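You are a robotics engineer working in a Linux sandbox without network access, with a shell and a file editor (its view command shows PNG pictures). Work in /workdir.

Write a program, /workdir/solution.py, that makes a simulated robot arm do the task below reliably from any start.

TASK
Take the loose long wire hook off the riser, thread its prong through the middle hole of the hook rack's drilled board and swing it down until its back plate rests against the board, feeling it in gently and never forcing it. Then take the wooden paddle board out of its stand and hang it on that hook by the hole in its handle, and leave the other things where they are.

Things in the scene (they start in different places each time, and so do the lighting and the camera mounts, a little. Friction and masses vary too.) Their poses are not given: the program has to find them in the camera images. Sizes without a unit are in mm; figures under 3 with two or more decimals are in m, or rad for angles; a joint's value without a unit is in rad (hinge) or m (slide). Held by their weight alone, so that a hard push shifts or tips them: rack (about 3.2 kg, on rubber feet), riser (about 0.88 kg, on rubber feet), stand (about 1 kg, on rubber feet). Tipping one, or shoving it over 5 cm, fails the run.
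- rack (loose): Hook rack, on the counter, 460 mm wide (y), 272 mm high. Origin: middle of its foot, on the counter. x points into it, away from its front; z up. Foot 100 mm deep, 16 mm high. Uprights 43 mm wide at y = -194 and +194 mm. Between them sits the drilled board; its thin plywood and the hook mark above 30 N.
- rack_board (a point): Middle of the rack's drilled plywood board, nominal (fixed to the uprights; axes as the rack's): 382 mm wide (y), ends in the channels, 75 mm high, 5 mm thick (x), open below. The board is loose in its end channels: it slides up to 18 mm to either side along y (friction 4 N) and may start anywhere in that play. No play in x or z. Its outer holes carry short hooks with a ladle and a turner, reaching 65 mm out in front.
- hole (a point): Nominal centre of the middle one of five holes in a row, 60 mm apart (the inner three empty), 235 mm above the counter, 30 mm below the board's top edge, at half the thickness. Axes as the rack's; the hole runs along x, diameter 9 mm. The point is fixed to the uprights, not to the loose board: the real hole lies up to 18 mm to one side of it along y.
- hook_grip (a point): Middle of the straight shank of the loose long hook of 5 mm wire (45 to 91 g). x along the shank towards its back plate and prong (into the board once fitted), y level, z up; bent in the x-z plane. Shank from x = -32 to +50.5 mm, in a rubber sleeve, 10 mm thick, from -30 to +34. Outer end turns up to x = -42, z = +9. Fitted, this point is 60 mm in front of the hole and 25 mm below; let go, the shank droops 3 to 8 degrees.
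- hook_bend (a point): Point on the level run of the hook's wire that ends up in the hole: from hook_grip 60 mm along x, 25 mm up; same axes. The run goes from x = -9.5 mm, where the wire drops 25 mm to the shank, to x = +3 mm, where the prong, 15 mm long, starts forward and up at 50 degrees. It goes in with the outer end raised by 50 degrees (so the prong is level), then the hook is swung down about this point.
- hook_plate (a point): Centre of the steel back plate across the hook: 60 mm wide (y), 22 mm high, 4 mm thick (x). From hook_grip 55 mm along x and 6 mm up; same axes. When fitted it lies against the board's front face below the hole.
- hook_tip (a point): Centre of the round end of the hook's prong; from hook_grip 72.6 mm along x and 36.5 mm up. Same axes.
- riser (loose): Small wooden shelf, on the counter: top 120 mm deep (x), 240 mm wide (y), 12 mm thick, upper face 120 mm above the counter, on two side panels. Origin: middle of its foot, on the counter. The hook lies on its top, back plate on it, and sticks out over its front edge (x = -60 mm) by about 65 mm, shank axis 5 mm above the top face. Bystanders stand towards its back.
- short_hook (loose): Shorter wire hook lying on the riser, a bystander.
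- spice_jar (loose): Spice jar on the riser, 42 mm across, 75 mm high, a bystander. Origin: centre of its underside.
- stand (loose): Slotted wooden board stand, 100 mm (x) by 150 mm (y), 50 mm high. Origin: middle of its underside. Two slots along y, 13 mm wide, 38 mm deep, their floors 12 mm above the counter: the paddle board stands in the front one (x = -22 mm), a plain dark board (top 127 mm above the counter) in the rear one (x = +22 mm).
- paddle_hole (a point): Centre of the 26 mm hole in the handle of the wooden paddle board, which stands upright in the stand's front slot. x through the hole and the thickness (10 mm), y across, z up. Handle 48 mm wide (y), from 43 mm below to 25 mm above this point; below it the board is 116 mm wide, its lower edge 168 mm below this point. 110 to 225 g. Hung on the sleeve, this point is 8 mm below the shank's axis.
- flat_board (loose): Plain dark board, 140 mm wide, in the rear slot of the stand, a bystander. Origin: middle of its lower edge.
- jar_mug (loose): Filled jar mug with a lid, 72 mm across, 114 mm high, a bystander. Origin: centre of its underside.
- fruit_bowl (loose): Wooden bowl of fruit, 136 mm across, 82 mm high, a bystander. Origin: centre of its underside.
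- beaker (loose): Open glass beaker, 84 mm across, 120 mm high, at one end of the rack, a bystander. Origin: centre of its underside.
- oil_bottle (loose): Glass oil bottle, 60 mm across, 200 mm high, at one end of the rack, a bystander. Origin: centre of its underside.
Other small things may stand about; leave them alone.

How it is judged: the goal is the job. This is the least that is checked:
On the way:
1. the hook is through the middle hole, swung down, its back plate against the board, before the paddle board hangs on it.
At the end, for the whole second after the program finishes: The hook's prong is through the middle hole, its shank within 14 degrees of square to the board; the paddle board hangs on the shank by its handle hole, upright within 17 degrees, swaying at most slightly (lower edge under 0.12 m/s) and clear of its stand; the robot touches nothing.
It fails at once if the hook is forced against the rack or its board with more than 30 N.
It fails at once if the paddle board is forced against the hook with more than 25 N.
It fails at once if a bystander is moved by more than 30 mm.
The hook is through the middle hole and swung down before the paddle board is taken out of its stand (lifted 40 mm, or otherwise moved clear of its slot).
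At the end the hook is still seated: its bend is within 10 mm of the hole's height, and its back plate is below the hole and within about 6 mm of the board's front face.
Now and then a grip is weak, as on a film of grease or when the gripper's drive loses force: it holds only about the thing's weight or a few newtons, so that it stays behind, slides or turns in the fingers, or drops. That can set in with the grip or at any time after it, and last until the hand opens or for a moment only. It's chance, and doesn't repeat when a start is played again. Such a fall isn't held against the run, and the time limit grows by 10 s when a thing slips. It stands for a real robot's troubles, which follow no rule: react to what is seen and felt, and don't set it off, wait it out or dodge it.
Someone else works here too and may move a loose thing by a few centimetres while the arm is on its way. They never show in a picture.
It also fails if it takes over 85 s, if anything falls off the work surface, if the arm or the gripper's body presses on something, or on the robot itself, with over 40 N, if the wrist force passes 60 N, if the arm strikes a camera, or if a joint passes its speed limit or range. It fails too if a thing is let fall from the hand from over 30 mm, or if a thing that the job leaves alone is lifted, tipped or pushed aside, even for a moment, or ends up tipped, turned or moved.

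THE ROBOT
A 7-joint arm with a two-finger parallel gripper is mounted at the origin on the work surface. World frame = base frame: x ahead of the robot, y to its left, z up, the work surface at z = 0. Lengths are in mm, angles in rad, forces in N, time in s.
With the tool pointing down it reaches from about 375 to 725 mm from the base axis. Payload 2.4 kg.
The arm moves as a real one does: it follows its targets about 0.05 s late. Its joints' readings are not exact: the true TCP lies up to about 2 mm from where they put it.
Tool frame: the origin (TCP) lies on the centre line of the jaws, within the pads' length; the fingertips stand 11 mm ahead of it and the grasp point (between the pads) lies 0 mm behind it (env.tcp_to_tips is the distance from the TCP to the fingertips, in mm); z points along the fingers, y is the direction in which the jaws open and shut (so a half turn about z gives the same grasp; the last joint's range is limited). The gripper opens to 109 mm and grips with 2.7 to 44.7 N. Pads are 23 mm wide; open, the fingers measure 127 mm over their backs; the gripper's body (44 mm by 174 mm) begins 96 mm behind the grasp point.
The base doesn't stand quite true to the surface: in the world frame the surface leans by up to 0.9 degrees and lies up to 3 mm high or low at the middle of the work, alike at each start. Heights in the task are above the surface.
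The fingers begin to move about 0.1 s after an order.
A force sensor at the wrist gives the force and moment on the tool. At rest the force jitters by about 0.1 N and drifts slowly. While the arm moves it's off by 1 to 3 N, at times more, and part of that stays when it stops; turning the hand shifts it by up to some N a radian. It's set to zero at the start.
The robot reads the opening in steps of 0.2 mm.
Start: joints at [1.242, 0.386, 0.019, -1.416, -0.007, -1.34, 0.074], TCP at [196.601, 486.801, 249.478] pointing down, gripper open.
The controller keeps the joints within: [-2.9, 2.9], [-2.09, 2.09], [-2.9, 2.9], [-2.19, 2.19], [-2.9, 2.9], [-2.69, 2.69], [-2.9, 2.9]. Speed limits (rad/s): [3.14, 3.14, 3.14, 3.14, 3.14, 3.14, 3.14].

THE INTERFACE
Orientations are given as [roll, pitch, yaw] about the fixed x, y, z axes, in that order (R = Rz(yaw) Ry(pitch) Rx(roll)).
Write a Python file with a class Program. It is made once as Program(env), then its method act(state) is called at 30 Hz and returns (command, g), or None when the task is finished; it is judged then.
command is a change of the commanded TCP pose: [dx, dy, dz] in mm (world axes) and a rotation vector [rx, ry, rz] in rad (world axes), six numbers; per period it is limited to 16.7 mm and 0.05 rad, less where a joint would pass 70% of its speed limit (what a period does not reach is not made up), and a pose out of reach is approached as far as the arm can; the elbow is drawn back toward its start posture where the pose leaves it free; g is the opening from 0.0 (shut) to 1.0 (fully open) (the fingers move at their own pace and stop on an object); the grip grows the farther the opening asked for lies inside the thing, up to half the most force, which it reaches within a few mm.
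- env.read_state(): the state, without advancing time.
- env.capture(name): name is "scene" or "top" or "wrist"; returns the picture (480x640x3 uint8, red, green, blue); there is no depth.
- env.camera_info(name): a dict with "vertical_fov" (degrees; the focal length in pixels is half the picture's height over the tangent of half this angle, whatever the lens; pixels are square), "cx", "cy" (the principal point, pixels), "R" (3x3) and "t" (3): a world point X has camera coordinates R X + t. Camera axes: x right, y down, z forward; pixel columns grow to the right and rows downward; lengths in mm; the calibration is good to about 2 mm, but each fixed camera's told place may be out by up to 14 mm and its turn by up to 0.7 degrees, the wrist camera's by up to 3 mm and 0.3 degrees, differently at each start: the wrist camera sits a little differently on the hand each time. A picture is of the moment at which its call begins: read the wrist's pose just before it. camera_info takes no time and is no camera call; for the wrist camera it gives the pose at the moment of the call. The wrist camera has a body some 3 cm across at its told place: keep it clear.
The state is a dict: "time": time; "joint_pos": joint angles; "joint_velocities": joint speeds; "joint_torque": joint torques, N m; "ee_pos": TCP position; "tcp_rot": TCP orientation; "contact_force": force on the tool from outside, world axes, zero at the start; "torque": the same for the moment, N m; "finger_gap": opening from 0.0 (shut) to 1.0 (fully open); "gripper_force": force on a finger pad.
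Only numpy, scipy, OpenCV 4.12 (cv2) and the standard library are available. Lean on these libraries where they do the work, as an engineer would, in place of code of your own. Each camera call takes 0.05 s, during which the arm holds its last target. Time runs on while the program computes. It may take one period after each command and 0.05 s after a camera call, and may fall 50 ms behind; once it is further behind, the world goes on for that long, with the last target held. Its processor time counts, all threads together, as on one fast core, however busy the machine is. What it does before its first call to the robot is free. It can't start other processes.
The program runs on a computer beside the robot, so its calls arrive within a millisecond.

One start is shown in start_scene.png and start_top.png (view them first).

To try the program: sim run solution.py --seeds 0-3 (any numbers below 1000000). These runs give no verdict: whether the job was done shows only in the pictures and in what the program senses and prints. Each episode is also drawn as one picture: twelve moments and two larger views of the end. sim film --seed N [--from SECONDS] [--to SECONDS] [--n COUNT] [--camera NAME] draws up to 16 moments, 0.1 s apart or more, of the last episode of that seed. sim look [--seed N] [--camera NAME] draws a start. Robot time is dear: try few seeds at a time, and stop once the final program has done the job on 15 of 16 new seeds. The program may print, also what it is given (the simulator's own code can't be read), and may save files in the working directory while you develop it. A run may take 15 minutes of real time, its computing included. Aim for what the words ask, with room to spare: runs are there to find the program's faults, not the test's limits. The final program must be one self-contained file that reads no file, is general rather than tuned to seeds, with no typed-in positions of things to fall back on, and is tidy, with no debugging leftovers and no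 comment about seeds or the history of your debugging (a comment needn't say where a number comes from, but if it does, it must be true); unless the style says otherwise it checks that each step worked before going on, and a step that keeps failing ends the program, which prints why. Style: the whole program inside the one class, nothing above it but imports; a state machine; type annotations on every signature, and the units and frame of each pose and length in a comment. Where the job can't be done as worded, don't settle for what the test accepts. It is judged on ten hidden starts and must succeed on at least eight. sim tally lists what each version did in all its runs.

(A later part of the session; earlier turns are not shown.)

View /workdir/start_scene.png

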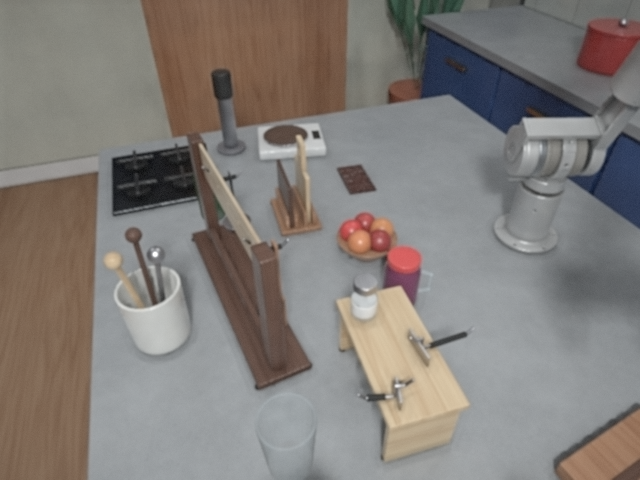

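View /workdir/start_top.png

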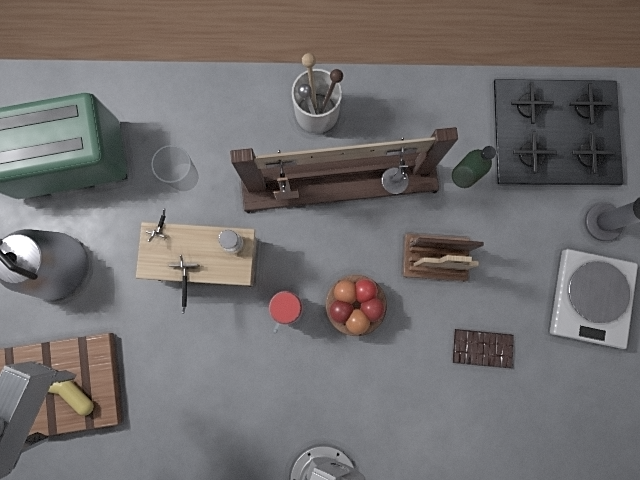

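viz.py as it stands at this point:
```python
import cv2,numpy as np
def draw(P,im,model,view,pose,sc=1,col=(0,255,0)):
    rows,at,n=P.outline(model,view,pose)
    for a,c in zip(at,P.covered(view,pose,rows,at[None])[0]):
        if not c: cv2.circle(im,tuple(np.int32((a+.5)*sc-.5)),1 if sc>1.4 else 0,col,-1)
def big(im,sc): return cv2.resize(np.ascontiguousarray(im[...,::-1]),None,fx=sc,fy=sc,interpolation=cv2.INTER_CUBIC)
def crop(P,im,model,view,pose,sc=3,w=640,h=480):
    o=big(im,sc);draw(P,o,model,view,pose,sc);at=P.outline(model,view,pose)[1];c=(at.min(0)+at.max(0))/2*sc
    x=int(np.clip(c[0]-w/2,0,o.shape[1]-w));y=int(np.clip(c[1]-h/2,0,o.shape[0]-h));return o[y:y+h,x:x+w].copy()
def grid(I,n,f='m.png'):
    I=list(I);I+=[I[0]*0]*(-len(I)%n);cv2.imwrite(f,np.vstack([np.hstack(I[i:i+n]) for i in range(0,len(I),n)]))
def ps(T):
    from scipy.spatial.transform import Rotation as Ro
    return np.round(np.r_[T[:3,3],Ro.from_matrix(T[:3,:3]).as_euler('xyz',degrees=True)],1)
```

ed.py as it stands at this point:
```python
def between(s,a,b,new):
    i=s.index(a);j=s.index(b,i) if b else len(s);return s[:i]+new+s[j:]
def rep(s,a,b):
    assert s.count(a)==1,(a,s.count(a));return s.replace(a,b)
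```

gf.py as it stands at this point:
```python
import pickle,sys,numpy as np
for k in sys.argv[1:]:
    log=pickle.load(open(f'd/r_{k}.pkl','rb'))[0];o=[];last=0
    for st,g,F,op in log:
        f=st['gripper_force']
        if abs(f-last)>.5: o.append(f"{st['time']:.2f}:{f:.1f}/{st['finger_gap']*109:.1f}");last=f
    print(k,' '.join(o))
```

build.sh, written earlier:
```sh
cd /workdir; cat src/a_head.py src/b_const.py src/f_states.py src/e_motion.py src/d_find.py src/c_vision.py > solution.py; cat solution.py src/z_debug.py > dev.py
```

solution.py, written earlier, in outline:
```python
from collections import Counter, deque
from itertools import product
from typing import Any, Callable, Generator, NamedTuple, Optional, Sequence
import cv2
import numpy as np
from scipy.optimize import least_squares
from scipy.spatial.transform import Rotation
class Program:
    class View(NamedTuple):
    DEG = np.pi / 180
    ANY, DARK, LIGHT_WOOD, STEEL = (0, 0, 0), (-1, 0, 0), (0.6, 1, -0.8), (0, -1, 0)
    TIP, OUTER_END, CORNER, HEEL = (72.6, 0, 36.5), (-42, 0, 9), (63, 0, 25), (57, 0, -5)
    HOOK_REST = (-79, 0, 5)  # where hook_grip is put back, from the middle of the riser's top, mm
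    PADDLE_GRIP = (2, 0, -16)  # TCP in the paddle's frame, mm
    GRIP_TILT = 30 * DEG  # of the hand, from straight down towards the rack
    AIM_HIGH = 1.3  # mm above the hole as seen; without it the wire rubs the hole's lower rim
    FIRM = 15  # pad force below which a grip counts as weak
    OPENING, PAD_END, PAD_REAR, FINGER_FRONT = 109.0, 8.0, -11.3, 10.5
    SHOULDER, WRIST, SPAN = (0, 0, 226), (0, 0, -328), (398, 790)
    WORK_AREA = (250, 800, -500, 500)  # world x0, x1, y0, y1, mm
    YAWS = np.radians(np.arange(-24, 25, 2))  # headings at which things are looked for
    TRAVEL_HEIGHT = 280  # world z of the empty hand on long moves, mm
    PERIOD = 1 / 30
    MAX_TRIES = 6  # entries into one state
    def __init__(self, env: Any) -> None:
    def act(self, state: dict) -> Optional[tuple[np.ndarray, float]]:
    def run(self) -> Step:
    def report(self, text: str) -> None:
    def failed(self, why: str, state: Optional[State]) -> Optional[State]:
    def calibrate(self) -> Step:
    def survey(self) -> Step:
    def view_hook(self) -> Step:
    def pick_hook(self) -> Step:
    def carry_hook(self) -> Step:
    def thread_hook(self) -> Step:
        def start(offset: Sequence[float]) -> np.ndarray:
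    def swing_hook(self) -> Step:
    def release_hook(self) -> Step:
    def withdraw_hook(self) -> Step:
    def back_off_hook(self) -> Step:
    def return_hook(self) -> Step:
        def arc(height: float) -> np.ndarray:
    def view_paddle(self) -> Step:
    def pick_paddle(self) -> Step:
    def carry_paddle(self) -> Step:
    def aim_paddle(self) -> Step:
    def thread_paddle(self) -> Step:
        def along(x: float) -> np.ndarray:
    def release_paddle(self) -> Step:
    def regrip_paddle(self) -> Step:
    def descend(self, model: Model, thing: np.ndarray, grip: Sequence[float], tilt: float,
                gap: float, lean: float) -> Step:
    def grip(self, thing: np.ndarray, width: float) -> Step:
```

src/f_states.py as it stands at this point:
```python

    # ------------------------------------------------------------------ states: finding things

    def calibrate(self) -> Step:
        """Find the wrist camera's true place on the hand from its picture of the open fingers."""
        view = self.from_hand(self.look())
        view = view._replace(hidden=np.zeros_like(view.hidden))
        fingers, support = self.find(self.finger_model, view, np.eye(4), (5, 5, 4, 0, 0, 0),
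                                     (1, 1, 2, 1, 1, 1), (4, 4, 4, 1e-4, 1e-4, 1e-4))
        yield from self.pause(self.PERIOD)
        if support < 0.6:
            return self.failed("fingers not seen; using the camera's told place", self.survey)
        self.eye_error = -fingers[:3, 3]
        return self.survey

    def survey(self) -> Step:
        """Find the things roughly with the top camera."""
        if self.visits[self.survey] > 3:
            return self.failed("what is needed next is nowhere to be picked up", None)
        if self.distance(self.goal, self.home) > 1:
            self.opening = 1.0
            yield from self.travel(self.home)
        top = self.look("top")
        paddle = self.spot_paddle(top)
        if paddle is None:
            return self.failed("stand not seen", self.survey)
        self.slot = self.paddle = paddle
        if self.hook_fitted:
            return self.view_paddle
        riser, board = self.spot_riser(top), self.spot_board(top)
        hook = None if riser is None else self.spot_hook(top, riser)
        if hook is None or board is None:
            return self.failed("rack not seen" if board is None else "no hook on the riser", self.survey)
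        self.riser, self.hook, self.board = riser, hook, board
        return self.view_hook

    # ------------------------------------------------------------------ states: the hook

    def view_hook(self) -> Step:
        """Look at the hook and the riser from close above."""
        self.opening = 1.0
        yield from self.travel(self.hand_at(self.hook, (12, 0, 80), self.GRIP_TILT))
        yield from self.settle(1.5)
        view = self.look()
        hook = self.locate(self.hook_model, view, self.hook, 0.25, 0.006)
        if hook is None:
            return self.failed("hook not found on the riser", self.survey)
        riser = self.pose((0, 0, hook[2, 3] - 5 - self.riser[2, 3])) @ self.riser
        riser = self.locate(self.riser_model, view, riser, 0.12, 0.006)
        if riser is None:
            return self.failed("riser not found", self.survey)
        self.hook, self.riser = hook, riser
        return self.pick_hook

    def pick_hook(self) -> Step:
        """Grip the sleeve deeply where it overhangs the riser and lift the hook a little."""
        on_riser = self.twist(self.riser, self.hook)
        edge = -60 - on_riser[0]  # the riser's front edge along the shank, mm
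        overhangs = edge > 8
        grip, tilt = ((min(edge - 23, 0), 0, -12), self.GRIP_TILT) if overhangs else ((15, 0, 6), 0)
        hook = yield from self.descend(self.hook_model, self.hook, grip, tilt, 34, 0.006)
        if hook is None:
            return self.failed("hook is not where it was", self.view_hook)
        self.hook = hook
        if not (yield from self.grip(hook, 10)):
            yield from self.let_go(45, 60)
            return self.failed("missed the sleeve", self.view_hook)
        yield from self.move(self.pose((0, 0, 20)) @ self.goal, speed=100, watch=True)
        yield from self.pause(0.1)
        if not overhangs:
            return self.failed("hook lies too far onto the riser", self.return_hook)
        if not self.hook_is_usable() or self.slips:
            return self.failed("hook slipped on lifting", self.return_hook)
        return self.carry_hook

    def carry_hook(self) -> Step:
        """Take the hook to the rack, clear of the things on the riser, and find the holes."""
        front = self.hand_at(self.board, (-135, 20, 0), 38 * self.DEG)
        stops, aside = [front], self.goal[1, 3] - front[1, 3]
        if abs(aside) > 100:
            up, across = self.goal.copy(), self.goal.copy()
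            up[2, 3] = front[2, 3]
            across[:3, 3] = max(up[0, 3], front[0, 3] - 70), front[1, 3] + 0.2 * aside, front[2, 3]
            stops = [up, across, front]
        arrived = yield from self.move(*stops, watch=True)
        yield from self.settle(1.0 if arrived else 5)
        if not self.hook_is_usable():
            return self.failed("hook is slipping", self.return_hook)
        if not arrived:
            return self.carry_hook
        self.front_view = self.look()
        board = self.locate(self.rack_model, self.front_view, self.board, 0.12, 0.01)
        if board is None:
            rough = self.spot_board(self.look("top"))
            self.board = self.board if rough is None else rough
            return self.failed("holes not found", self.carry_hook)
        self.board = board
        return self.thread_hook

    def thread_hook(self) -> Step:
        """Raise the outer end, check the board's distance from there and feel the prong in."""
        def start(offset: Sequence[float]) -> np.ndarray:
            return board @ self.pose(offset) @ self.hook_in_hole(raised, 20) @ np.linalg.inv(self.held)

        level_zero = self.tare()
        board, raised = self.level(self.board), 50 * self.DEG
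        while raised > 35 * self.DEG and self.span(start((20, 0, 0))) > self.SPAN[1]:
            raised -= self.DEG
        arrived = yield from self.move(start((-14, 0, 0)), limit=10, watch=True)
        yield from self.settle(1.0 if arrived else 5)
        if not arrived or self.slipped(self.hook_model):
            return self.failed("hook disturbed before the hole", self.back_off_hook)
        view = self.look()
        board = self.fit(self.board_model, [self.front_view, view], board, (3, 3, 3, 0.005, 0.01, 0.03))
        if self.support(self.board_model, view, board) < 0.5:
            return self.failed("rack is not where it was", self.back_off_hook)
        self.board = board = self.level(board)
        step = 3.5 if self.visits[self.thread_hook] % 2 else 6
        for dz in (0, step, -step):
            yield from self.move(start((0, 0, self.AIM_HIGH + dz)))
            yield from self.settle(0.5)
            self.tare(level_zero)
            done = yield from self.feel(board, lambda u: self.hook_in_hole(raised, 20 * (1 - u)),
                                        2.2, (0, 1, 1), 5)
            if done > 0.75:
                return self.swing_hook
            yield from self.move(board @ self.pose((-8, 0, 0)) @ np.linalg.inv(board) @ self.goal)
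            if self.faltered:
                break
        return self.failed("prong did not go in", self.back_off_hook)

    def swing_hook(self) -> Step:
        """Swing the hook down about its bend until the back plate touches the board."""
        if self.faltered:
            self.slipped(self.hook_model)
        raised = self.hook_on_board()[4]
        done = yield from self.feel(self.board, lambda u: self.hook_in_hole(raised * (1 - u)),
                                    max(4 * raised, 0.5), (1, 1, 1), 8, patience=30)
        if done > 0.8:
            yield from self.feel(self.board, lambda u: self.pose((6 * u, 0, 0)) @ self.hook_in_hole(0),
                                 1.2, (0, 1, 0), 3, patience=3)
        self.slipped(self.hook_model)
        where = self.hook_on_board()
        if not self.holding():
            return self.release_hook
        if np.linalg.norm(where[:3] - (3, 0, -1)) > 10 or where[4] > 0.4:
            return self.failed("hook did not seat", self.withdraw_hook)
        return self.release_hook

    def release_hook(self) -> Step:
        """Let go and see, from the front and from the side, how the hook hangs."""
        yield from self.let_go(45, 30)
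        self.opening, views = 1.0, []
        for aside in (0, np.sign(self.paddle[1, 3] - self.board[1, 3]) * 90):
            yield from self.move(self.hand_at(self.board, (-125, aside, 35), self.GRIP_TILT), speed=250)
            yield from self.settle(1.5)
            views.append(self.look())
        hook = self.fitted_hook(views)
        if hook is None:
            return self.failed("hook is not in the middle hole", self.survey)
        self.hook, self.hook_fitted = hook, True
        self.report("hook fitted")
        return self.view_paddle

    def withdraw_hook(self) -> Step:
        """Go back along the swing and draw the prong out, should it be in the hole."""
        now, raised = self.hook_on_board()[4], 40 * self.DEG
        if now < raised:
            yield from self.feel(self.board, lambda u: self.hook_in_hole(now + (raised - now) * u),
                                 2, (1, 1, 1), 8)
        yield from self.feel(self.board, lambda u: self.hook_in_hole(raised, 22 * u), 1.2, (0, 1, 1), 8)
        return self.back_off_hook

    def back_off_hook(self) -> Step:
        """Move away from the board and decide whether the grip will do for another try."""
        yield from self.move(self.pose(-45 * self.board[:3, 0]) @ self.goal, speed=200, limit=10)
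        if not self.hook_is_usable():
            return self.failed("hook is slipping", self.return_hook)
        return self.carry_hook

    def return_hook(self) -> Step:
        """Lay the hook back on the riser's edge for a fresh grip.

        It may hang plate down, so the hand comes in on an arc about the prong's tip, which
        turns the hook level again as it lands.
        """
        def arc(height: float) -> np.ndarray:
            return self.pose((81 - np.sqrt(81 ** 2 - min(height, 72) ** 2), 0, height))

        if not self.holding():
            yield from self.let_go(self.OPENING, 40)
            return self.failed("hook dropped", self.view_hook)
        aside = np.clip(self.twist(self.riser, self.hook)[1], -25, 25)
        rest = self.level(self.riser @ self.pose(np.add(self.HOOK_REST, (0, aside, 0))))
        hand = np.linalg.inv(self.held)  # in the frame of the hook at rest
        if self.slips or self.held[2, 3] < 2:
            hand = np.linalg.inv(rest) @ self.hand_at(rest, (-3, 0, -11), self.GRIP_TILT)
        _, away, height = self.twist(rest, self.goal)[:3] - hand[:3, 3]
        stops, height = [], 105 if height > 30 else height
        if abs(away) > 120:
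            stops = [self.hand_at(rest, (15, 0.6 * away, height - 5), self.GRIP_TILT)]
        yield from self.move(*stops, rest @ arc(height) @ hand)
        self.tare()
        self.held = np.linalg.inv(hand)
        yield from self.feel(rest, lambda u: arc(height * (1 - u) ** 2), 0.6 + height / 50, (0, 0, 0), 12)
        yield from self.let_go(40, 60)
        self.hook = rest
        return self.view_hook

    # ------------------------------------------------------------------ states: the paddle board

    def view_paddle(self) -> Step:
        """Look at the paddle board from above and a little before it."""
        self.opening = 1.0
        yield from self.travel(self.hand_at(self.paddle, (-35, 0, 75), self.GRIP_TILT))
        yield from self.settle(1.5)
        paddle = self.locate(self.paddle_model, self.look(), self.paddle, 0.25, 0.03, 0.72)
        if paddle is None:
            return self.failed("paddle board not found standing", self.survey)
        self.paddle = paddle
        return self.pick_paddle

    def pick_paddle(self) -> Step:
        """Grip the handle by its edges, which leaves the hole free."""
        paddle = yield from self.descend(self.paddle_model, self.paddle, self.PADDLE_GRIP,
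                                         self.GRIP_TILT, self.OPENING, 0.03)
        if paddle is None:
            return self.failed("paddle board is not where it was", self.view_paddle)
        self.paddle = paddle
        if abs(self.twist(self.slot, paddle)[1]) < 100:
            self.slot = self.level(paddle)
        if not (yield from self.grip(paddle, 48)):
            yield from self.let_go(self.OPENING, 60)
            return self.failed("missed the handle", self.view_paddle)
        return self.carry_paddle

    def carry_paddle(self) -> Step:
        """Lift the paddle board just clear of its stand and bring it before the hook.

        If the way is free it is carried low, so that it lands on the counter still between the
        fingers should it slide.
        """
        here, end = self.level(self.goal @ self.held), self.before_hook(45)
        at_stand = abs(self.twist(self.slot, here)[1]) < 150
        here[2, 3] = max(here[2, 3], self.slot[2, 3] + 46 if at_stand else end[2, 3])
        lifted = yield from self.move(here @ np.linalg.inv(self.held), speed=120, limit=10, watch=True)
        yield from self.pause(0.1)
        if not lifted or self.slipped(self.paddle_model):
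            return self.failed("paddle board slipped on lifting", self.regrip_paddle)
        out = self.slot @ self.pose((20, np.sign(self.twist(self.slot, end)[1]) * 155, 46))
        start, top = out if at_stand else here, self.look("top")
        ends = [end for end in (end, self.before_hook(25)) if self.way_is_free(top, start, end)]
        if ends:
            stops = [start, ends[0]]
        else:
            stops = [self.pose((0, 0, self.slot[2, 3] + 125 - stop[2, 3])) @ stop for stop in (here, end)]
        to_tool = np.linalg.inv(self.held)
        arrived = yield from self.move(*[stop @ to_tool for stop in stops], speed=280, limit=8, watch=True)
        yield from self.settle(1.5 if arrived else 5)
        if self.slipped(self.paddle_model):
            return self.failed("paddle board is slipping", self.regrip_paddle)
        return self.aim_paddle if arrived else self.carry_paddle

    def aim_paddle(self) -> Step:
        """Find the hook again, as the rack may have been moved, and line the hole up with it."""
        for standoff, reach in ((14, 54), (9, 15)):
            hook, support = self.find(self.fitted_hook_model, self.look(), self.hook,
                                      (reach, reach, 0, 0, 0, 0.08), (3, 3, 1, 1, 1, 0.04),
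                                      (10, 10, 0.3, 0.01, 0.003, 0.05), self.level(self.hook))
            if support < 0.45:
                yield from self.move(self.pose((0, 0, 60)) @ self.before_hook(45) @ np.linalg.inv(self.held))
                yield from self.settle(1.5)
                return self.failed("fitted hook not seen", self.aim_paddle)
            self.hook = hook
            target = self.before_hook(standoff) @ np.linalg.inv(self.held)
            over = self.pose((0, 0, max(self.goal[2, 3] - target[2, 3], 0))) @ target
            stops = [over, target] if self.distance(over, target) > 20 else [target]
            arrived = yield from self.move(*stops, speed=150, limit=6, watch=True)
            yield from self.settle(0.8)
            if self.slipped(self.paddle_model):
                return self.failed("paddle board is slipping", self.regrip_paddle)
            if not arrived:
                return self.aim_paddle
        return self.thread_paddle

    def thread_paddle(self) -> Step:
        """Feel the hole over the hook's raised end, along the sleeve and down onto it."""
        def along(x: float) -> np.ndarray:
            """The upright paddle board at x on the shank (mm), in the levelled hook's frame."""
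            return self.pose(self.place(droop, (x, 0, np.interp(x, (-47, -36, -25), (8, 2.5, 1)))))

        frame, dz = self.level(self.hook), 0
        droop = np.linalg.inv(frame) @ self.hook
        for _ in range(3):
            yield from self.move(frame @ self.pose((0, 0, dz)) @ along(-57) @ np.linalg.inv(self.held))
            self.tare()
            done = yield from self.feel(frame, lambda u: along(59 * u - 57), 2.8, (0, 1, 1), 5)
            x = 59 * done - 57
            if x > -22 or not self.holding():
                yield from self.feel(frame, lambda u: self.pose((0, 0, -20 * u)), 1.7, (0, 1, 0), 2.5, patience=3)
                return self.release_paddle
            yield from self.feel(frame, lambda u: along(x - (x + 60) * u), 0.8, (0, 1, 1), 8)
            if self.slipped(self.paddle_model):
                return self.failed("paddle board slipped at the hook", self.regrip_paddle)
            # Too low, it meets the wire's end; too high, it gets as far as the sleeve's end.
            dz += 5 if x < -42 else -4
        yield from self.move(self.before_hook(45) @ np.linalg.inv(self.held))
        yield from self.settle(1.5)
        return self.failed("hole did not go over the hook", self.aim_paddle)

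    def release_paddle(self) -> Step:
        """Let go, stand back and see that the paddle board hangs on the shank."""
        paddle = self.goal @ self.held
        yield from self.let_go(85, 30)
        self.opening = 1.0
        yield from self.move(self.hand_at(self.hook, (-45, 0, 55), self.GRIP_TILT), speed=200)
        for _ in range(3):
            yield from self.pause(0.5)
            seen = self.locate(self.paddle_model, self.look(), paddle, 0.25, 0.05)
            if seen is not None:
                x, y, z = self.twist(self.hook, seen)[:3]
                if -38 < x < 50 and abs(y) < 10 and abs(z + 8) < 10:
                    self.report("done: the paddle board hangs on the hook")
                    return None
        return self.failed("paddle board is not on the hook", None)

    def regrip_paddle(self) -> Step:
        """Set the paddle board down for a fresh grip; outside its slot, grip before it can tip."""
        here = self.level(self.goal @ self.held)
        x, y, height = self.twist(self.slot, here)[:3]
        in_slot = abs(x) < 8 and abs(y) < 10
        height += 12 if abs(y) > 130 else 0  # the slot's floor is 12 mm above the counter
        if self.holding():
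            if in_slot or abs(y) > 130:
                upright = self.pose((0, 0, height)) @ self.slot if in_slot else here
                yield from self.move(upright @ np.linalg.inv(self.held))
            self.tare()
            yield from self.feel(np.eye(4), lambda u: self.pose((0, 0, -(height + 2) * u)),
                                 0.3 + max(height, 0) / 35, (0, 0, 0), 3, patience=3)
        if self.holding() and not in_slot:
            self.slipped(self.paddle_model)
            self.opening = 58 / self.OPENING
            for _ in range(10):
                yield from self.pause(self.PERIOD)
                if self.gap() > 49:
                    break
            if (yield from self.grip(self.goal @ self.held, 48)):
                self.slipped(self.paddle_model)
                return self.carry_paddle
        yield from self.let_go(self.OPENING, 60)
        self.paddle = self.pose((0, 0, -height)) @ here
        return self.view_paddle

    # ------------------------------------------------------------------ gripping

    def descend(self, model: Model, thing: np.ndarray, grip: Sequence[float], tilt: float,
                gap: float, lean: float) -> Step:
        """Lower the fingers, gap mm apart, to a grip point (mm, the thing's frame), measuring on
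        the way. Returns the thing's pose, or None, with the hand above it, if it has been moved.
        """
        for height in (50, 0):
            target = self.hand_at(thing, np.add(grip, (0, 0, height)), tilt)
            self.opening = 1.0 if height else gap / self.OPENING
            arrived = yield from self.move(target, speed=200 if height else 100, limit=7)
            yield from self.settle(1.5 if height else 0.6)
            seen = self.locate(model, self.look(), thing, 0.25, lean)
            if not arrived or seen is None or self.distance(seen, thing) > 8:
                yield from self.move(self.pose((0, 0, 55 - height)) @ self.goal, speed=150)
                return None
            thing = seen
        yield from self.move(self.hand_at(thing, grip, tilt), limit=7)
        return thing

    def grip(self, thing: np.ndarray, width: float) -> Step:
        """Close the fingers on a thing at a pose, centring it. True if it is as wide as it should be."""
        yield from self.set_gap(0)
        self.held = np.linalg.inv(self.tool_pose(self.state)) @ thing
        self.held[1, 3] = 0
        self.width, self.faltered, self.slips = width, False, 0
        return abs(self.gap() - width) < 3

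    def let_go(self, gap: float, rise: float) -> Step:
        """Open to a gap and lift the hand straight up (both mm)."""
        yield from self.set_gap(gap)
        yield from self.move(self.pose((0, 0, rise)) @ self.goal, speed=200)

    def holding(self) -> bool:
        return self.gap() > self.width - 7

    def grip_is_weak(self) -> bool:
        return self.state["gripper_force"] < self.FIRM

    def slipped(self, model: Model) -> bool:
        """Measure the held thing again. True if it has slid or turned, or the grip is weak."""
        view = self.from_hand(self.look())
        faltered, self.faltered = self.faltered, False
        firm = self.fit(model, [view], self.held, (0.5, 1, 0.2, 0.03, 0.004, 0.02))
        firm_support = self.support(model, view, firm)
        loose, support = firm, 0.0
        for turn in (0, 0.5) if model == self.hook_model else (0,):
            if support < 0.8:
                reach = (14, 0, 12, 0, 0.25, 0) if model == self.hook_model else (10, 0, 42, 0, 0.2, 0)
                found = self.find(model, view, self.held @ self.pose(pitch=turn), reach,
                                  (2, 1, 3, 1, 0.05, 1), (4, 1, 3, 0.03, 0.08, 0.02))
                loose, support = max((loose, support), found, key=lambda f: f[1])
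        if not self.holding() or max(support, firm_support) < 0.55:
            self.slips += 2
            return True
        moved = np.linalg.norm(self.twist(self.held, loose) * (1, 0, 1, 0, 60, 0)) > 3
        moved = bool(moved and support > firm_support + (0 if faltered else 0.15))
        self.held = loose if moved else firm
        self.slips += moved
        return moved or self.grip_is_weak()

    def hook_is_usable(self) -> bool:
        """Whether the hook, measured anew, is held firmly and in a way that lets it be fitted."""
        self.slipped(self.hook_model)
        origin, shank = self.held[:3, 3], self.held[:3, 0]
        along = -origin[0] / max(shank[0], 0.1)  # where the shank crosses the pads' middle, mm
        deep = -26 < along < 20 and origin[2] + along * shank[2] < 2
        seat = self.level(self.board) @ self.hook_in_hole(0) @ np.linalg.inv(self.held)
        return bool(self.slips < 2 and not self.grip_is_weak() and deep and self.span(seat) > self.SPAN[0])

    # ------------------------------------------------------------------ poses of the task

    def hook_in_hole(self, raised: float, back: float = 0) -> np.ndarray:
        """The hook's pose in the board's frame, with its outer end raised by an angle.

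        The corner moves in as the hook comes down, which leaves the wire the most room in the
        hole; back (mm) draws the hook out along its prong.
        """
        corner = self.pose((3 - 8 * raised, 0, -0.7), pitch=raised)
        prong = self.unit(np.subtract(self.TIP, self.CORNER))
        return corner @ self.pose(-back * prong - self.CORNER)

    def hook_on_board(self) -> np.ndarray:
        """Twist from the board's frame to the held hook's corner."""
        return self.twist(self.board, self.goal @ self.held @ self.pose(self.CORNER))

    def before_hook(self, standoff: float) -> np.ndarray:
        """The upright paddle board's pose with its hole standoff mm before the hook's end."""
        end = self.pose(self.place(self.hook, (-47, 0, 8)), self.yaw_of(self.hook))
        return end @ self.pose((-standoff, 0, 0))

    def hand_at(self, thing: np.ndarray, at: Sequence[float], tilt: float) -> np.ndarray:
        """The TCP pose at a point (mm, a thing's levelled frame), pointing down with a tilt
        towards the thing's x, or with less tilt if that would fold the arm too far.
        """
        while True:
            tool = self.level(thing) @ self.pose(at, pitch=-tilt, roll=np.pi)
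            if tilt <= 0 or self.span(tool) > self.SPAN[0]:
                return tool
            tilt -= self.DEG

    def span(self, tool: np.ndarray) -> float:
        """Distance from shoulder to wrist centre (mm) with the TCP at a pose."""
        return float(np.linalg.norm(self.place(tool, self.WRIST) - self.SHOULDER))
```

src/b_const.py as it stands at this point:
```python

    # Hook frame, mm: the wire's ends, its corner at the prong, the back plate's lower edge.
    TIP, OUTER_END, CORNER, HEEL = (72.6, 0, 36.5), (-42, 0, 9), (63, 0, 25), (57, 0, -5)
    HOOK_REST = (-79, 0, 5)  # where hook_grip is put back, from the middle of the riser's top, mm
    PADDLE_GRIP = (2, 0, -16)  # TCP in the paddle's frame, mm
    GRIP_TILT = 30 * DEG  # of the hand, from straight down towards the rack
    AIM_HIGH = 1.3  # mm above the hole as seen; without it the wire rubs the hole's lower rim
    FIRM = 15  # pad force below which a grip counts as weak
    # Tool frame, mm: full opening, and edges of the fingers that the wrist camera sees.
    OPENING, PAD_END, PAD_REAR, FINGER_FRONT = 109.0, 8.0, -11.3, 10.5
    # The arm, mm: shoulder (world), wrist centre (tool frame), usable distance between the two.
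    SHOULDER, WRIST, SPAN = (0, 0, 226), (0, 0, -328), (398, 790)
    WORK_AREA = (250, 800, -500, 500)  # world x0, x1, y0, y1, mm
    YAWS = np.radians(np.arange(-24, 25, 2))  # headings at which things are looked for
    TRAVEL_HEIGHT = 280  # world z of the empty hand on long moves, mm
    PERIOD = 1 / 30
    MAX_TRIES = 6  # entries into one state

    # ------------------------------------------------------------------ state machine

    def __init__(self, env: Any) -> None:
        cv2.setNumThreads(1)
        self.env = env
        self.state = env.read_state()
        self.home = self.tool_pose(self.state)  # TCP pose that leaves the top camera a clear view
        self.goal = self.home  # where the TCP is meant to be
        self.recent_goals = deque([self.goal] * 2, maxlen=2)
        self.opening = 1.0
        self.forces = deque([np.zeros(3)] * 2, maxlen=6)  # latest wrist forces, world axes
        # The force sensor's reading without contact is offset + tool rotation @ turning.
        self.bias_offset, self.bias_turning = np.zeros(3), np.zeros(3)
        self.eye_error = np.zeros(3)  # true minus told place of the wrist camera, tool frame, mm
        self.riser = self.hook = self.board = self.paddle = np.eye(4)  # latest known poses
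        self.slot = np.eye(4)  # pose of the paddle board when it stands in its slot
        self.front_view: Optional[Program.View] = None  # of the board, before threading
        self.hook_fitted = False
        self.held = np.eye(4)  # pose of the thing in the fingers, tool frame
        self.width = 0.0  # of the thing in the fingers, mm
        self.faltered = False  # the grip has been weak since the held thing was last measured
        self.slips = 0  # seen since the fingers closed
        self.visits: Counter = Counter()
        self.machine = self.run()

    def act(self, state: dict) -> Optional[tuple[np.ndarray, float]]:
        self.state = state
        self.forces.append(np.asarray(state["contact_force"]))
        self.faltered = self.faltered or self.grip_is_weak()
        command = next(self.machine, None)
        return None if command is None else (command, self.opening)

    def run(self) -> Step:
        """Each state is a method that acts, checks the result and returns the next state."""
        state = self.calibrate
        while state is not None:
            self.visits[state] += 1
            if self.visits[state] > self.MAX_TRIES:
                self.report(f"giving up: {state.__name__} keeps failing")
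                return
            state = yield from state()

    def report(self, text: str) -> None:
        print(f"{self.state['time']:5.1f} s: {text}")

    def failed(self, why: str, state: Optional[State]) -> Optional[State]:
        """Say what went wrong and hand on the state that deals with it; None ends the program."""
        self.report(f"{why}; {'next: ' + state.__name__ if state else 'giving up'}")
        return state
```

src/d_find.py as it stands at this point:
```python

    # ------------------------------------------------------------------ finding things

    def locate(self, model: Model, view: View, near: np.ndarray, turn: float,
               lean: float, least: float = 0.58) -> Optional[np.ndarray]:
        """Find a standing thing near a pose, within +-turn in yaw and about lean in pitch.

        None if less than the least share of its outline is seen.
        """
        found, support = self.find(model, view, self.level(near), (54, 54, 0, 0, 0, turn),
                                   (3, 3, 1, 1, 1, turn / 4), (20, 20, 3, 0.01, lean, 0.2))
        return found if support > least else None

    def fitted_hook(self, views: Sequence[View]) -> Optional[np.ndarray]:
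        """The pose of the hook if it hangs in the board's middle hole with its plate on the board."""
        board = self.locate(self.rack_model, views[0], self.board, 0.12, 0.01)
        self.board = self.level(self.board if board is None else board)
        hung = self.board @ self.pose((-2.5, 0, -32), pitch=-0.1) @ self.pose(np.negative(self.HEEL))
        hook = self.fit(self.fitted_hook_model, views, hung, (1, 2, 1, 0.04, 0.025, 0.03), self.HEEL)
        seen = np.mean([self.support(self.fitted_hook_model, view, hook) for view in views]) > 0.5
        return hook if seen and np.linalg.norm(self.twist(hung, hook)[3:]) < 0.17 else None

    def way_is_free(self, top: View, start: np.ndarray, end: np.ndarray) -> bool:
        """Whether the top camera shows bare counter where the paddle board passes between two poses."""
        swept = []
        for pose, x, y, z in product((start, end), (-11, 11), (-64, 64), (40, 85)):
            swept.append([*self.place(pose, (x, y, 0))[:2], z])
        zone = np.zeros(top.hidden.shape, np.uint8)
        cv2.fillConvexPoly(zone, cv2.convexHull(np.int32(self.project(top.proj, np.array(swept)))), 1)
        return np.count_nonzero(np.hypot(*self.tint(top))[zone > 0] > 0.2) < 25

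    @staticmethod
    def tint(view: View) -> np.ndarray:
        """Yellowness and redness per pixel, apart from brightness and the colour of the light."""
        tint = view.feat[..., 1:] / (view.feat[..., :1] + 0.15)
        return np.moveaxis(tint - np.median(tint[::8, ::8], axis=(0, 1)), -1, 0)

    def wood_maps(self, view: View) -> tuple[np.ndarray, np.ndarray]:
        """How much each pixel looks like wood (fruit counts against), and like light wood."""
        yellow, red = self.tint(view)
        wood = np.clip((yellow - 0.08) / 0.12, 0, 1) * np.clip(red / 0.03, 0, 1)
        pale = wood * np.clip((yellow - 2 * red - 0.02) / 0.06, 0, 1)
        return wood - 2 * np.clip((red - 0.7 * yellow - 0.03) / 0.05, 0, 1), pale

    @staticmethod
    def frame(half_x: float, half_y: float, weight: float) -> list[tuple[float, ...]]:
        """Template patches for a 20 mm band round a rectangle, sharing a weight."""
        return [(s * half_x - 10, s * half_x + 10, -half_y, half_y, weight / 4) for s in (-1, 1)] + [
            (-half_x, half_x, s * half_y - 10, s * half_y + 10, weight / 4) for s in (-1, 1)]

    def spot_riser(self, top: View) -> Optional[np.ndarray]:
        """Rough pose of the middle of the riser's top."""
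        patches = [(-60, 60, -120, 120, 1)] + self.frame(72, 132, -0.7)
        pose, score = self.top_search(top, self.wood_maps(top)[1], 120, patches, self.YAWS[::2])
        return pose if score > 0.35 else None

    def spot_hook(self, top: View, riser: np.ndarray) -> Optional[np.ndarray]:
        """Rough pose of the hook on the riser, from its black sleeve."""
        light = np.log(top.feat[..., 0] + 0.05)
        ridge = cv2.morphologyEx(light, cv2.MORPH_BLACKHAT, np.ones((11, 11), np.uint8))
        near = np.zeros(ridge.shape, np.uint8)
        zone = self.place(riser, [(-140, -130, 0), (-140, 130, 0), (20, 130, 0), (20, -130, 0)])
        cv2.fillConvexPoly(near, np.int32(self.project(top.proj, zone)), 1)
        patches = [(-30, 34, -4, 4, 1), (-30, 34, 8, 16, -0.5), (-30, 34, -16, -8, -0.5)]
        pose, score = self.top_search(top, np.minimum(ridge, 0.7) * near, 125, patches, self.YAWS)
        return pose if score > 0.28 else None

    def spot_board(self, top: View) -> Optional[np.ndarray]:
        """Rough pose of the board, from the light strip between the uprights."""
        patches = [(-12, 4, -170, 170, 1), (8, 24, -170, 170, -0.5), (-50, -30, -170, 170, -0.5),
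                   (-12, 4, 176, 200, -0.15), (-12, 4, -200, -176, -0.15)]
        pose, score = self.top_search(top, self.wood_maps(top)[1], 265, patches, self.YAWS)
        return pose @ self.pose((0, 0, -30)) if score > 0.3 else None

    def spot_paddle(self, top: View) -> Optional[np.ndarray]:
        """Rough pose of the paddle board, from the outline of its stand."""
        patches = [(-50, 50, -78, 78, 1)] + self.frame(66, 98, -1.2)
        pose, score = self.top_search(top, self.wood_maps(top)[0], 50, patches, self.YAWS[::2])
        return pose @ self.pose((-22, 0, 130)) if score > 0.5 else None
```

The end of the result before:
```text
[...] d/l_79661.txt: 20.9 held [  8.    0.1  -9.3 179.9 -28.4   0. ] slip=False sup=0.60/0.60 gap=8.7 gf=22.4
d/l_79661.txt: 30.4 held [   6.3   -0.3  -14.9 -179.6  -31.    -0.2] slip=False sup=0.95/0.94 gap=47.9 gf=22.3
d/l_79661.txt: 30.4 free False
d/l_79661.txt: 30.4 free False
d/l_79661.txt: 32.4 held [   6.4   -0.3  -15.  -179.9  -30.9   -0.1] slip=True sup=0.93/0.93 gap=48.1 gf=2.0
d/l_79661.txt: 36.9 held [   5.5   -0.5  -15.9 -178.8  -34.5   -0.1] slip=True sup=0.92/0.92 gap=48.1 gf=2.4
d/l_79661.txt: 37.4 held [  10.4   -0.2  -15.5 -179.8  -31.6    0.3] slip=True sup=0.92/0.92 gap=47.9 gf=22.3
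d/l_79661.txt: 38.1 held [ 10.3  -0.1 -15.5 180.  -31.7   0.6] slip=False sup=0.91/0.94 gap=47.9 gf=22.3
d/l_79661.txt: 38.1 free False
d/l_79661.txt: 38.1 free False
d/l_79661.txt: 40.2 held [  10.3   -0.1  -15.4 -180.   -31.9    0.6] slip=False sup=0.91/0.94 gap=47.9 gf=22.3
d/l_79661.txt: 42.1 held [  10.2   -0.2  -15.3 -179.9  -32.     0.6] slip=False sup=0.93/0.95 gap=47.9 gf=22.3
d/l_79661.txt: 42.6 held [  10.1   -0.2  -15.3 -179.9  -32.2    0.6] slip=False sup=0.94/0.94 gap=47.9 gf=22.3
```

```bash
cd /workdir; sim film --seed 2 --from 9 --to 13.5 --n 12 --camera scene; sim film --seed 2 --from 9 --to 13.5 --n 12 --camera wrist; cat > t7.py <<'E'
import pickle,cv2,numpy as np
from solution import Program
from viz import *
P=Program.__new__(Program);O=[]
for key in (348040,79661,67224):
    log,pics,fits,P.eye_error=pickle.load(open(f'd/r_{key}.pkl','rb'))
    p=[p for p in pics if p[0]=='top'][1];v=P.make_view(*p);m=np.hypot(*P.tint(v))>.2
    im=p[1].copy();im[m,2]=255;O+=[big(p[1][150:370,150:490],1.88),big(im[150:370,150:490],1.88)]
grid(O[::2]+O[1::2],3)
E
python3 t7.py
```

```text
picture: /workdir/pics/part_0_2.png
picture: /workdir/pics/part_1_2.png
```

View /workdir/pics/part_0_2.png

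View /workdir/pics/part_1_2.png

View /workdir/m.png

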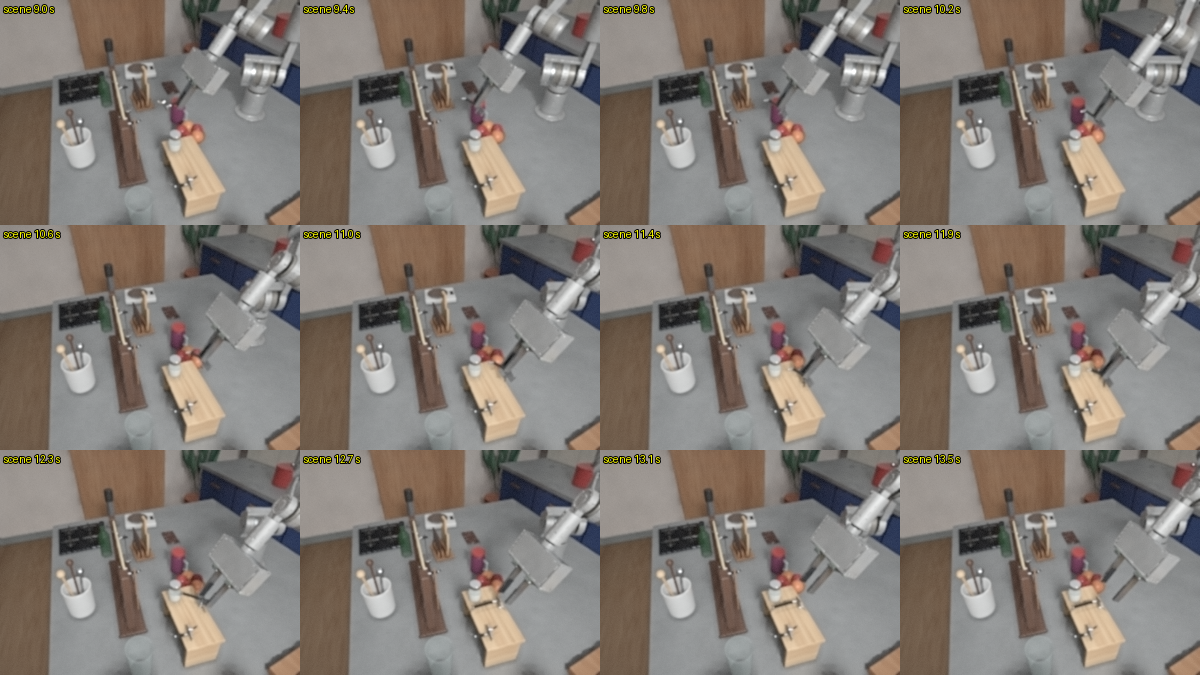

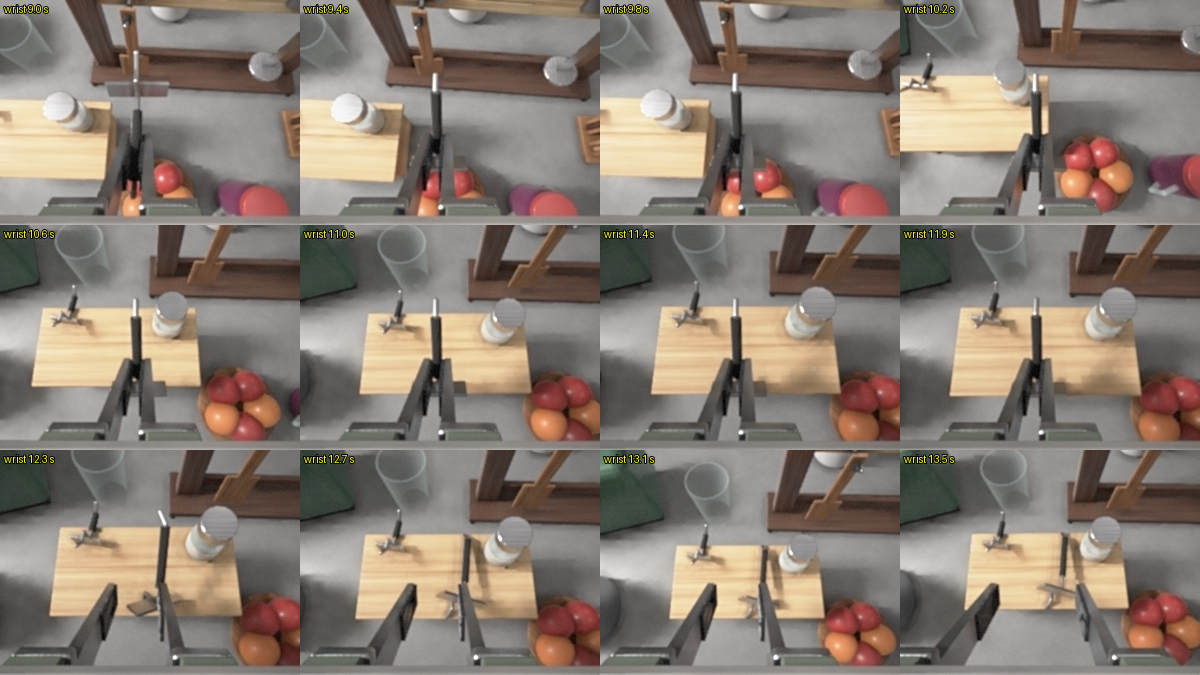

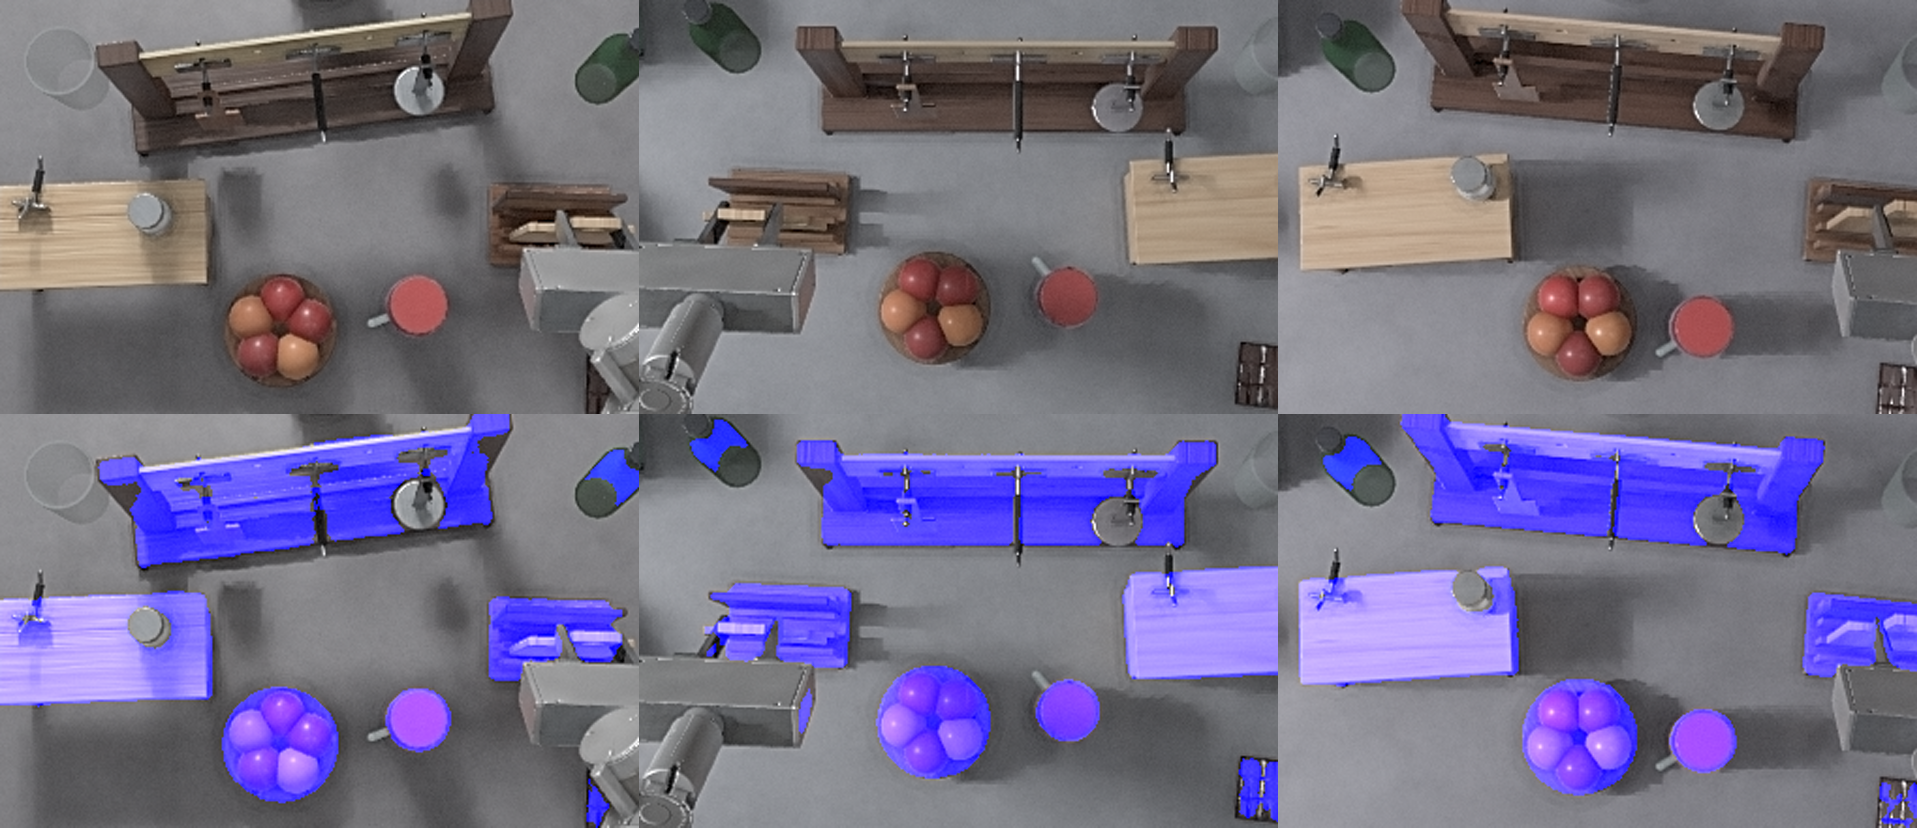

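```bash
cd /workdir; python3 - <<'E'
from ed import *
s=open('src/f_states.py').read()
s=between(s,"        It may hang plate down","        if not self.holding():\n            yield from self.let_go(self.OPENING, 40)",'''        It may hang plate down, so it is held loosely and the hand comes in on an arc about the
        prong's tip, which turns the hook level again as it lands.
        """
        def arc(height: float) -> np.ndarray:
            ahead = 81 - np.sqrt(81 ** 2 - min(height, 72) ** 2) + 0.6 * max(height - 72, 0)
            return self.pose((ahead, 0, height))

''')
s=rep(s,"""        aside = np.clip(self.twist(self.riser, self.hook)[1], -25, 25)
        rest = self.level(self.riser @ self.pose(np.add(self.HOOK_REST, (0, aside, 0))))
""","""        rest = self.level(self.riser @ self.pose(self.HOOK_REST))
""")
s=rep(s,"""        self.tare()
        self.held = np.linalg.inv(hand)
""","""        if height > 30 and not self.grip_is_weak():
            yield from self.set_gap(self.LOOSE)
        self.tare()
        self.held = np.linalg.inv(hand)
""")
s=rep(s,"        self.riser, self.hook, self.board = riser, hook, board\n","        self.riser, self.hook, self.board = riser, hook, board\n        self.spotted = np.array([riser, board, paddle])\n")
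open('src/f_states.py','w').write(s)
s=open('src/b_const.py').read()
s=rep(s,"    FIRM = 15","    LOOSE = 9.6  # gap at which the 10 mm sleeve is held but can turn, mm\n    FIRM = 15")
s=rep(s,"        self.front_view:","        self.spotted = np.zeros((3, 4, 4))  # riser, board and slot as the top camera placed them\n        self.front_view:")
open('src/b_const.py','w').write(s)
s=open('src/d_find.py').read()
s=between(s,"        swept = []","        zone = np.zeros(top",'''        error = np.median(self.spotted - [self.riser, self.board, self.slot], axis=0)[:2, 3]
        onward, swept = np.sign(end[1, 3] - start[1, 3]), []
        for (pose, y), x, z in product(((start, 0), (start, 66), (end, -40), (end, 66)), (-14, 14), (40, 85)):
            swept.append([*self.place(pose, (x, y * onward, 0))[:2] + error, z])
''')
open('src/d_find.py','w').write(s)
E
sh build.sh; echo "{348040:('h',9.3,99,9.7),85191:('h',2.0,0.3,9.75),79661:('p',2.3,0.25,48.15),193409:('h',2.0,0.12,9.7)}" > inj.txt; sim run dev.py --seeds 1-4 | grep -v drawn; python3 gf.py 348040 85191 79661 193409; grep -e True -e free d/l_{348040,85191,79661,193409}.txt
```

```text
seed 1: ran (42.71 s, 0.88 s of it while the program computed)
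  peaks (forces smoothed over 0.04 s; joint_speed as a share of its limit): {'wrist_N': 2.86, 'joint_speed': 0.52}
  printed:
    key 348040 ('h', 9.3, 99, 9.7)
     24.4 s: hook fitted
     41.3 s: done: the paddle board hangs on the hook
    feel 1.00/1.6N/(-0.0,0.1) 1.00/1.5N/(-0.0,0.0) 0.41/2.6N/(-0.1,0.0) 1.00/0.9N/(-0.0,-0.0) 0.51/2.5N/(0.0,-0.0) weak at [9.1, 16.1]
seed 2: ran (31.46 s, 1.69 s of it while the program computed)
  peaks (forces smoothed over 0.04 s; joint_speed as a share of its limit): {'wrist_N': 1.74, 'joint_speed': 0.36}
  printed:
    key 85191 ('h', 2.0, 0.3, 9.75)
      9.4 s: hook is slipping; next: return_hook
     16.0 s: hook not found on the riser; next: survey
     23.2 s: hook not found on the riser; next: survey
     30.0 s: hook not found on the riser; next: survey
     30.0 s: what is needed next is nowhere to be picked up; giving up
    feel 1.00/1.4N/(-0.0,0.0) weak at [9.1]
seed 3: ran (42.08 s, 0.85 s of it while the program computed)
  peaks (forces smoothed over 0.04 s; joint_speed as a share of its limit): {'wrist_N': 5.68, 'joint_speed': 0.51}; upsets: ['rack was moved 25 mm at 10.3 s']
  printed:
    key 79661 ('p', 2.3, 0.25, 48.15)
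     24.0 s: hook fitted
     40.7 s: done: the paddle board hangs on the hook
    feel 1.00/0.6N/(-0.0,-0.0) 1.00/2.5N/(-0.0,0.2) 0.04/4.4N/(-0.0,0.0) 1.00/0.5N/(-0.0,-0.0) 0.46/2.9N/(-0.0,-0.0) weak at []
seed 4: ran (55.04 s, 1.12 s of it while the program computed)
  peaks (forces smoothed over 0.04 s; joint_speed as a share of its limit): {'wrist_N': 5.27, 'joint_speed': 0.73}
  printed:
    key 193409 ('h', 2.0, 0.12, 9.7)
     10.4 s: hook is slipping; next: return_hook
     36.8 s: hook fitted
     53.6 s: done: the paddle board hangs on the hook
    feel 1.00/1.8N/(0.0,-0.0) 1.00/1.0N/(0.0,0.0) 1.00/2.7N/(-0.0,0.2) 0.19/3.2N/(0.0,0.0) 1.00/0.7N/(0.0,0.0) 0.43/2.8N/(-0.0,0.0) weak at [10.0]
4 run
348040 6.67:22.4/8.9 9.12:12.5/8.9 9.16:22.5/8.7 16.14:1.7/9.2 16.18:1.0/9.4 16.27:0.5/9.6 20.69:1.1/9.6 21.14:0.0/11.5 30.15:22.4/47.9 39.07:0.0/49.5
85191 6.92:22.4/8.9 7.09:21.0/8.7 7.12:18.9/8.7 7.16:22.4/8.7 9.07:1.7/9.4 9.11:1.1/9.6 9.28:2.1/9.9 9.31:1.0/9.9 9.38:22.5/8.5 11.22:6.7/8.9 11.25:3.4/9.4 11.28:2.2/9.4 11.35:1.6/9.6 13.22:1.0/9.6 13.25:0.2/9.6
79661 7.94:22.4/8.7 21.02:0.0/10.5 29.39:22.4/47.9 38.44:0.0/49.5
193409 7.85:22.4/8.9 10.00:5.8/9.4 10.03:3.4/9.6 10.07:2.4/9.6 10.13:22.4/8.9 12.22:7.0/9.4 12.26:4.8/9.6 12.29:3.7/9.6 13.62:3.1/9.6 15.19:0.0/11.2 19.91:22.4/8.9 33.96:0.0/10.5 41.77:22.4/47.9 51.38:0.0/49.5
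d/l_348040.txt:  9.5 held [   6.8   -0.   -10.8 -179.9  -39.    -0. ] slip=True sup=0.79/0.78 gap=8.7 gf=22.4
d/l_348040.txt: 16.7 held [   6.8   -0.1  -10.6 -179.9  -38.9    0.1] slip=True sup=0.90/0.89 gap=9.6 gf=0.4
d/l_348040.txt: 20.9 held [   5.5    0.2  -14.  -179.2  -46.    -0.7] slip=True sup=0.80/0.77 gap=9.6 gf=1.3
d/l_348040.txt: 31.1 free True
d/l_348040.txt: 31.1 free True
d/l_85191.txt:  9.4 held [   6.5   -0.1   -9.7 -179.4  -30.     0.3] slip=True sup=0.19/0.40 gap=8.3 gf=22.3
d/l_79661.txt: 30.3 free True
d/l_79661.txt: 30.3 free True
d/l_193409.txt: 10.4 held [   7.    -0.2   -4.6 -179.   -72.2   -0.5] slip=True sup=0.95/0.95 gap=8.9 gf=22.3
d/l_193409.txt: 42.7 free True
d/l_193409.txt: 42.7 free True
```

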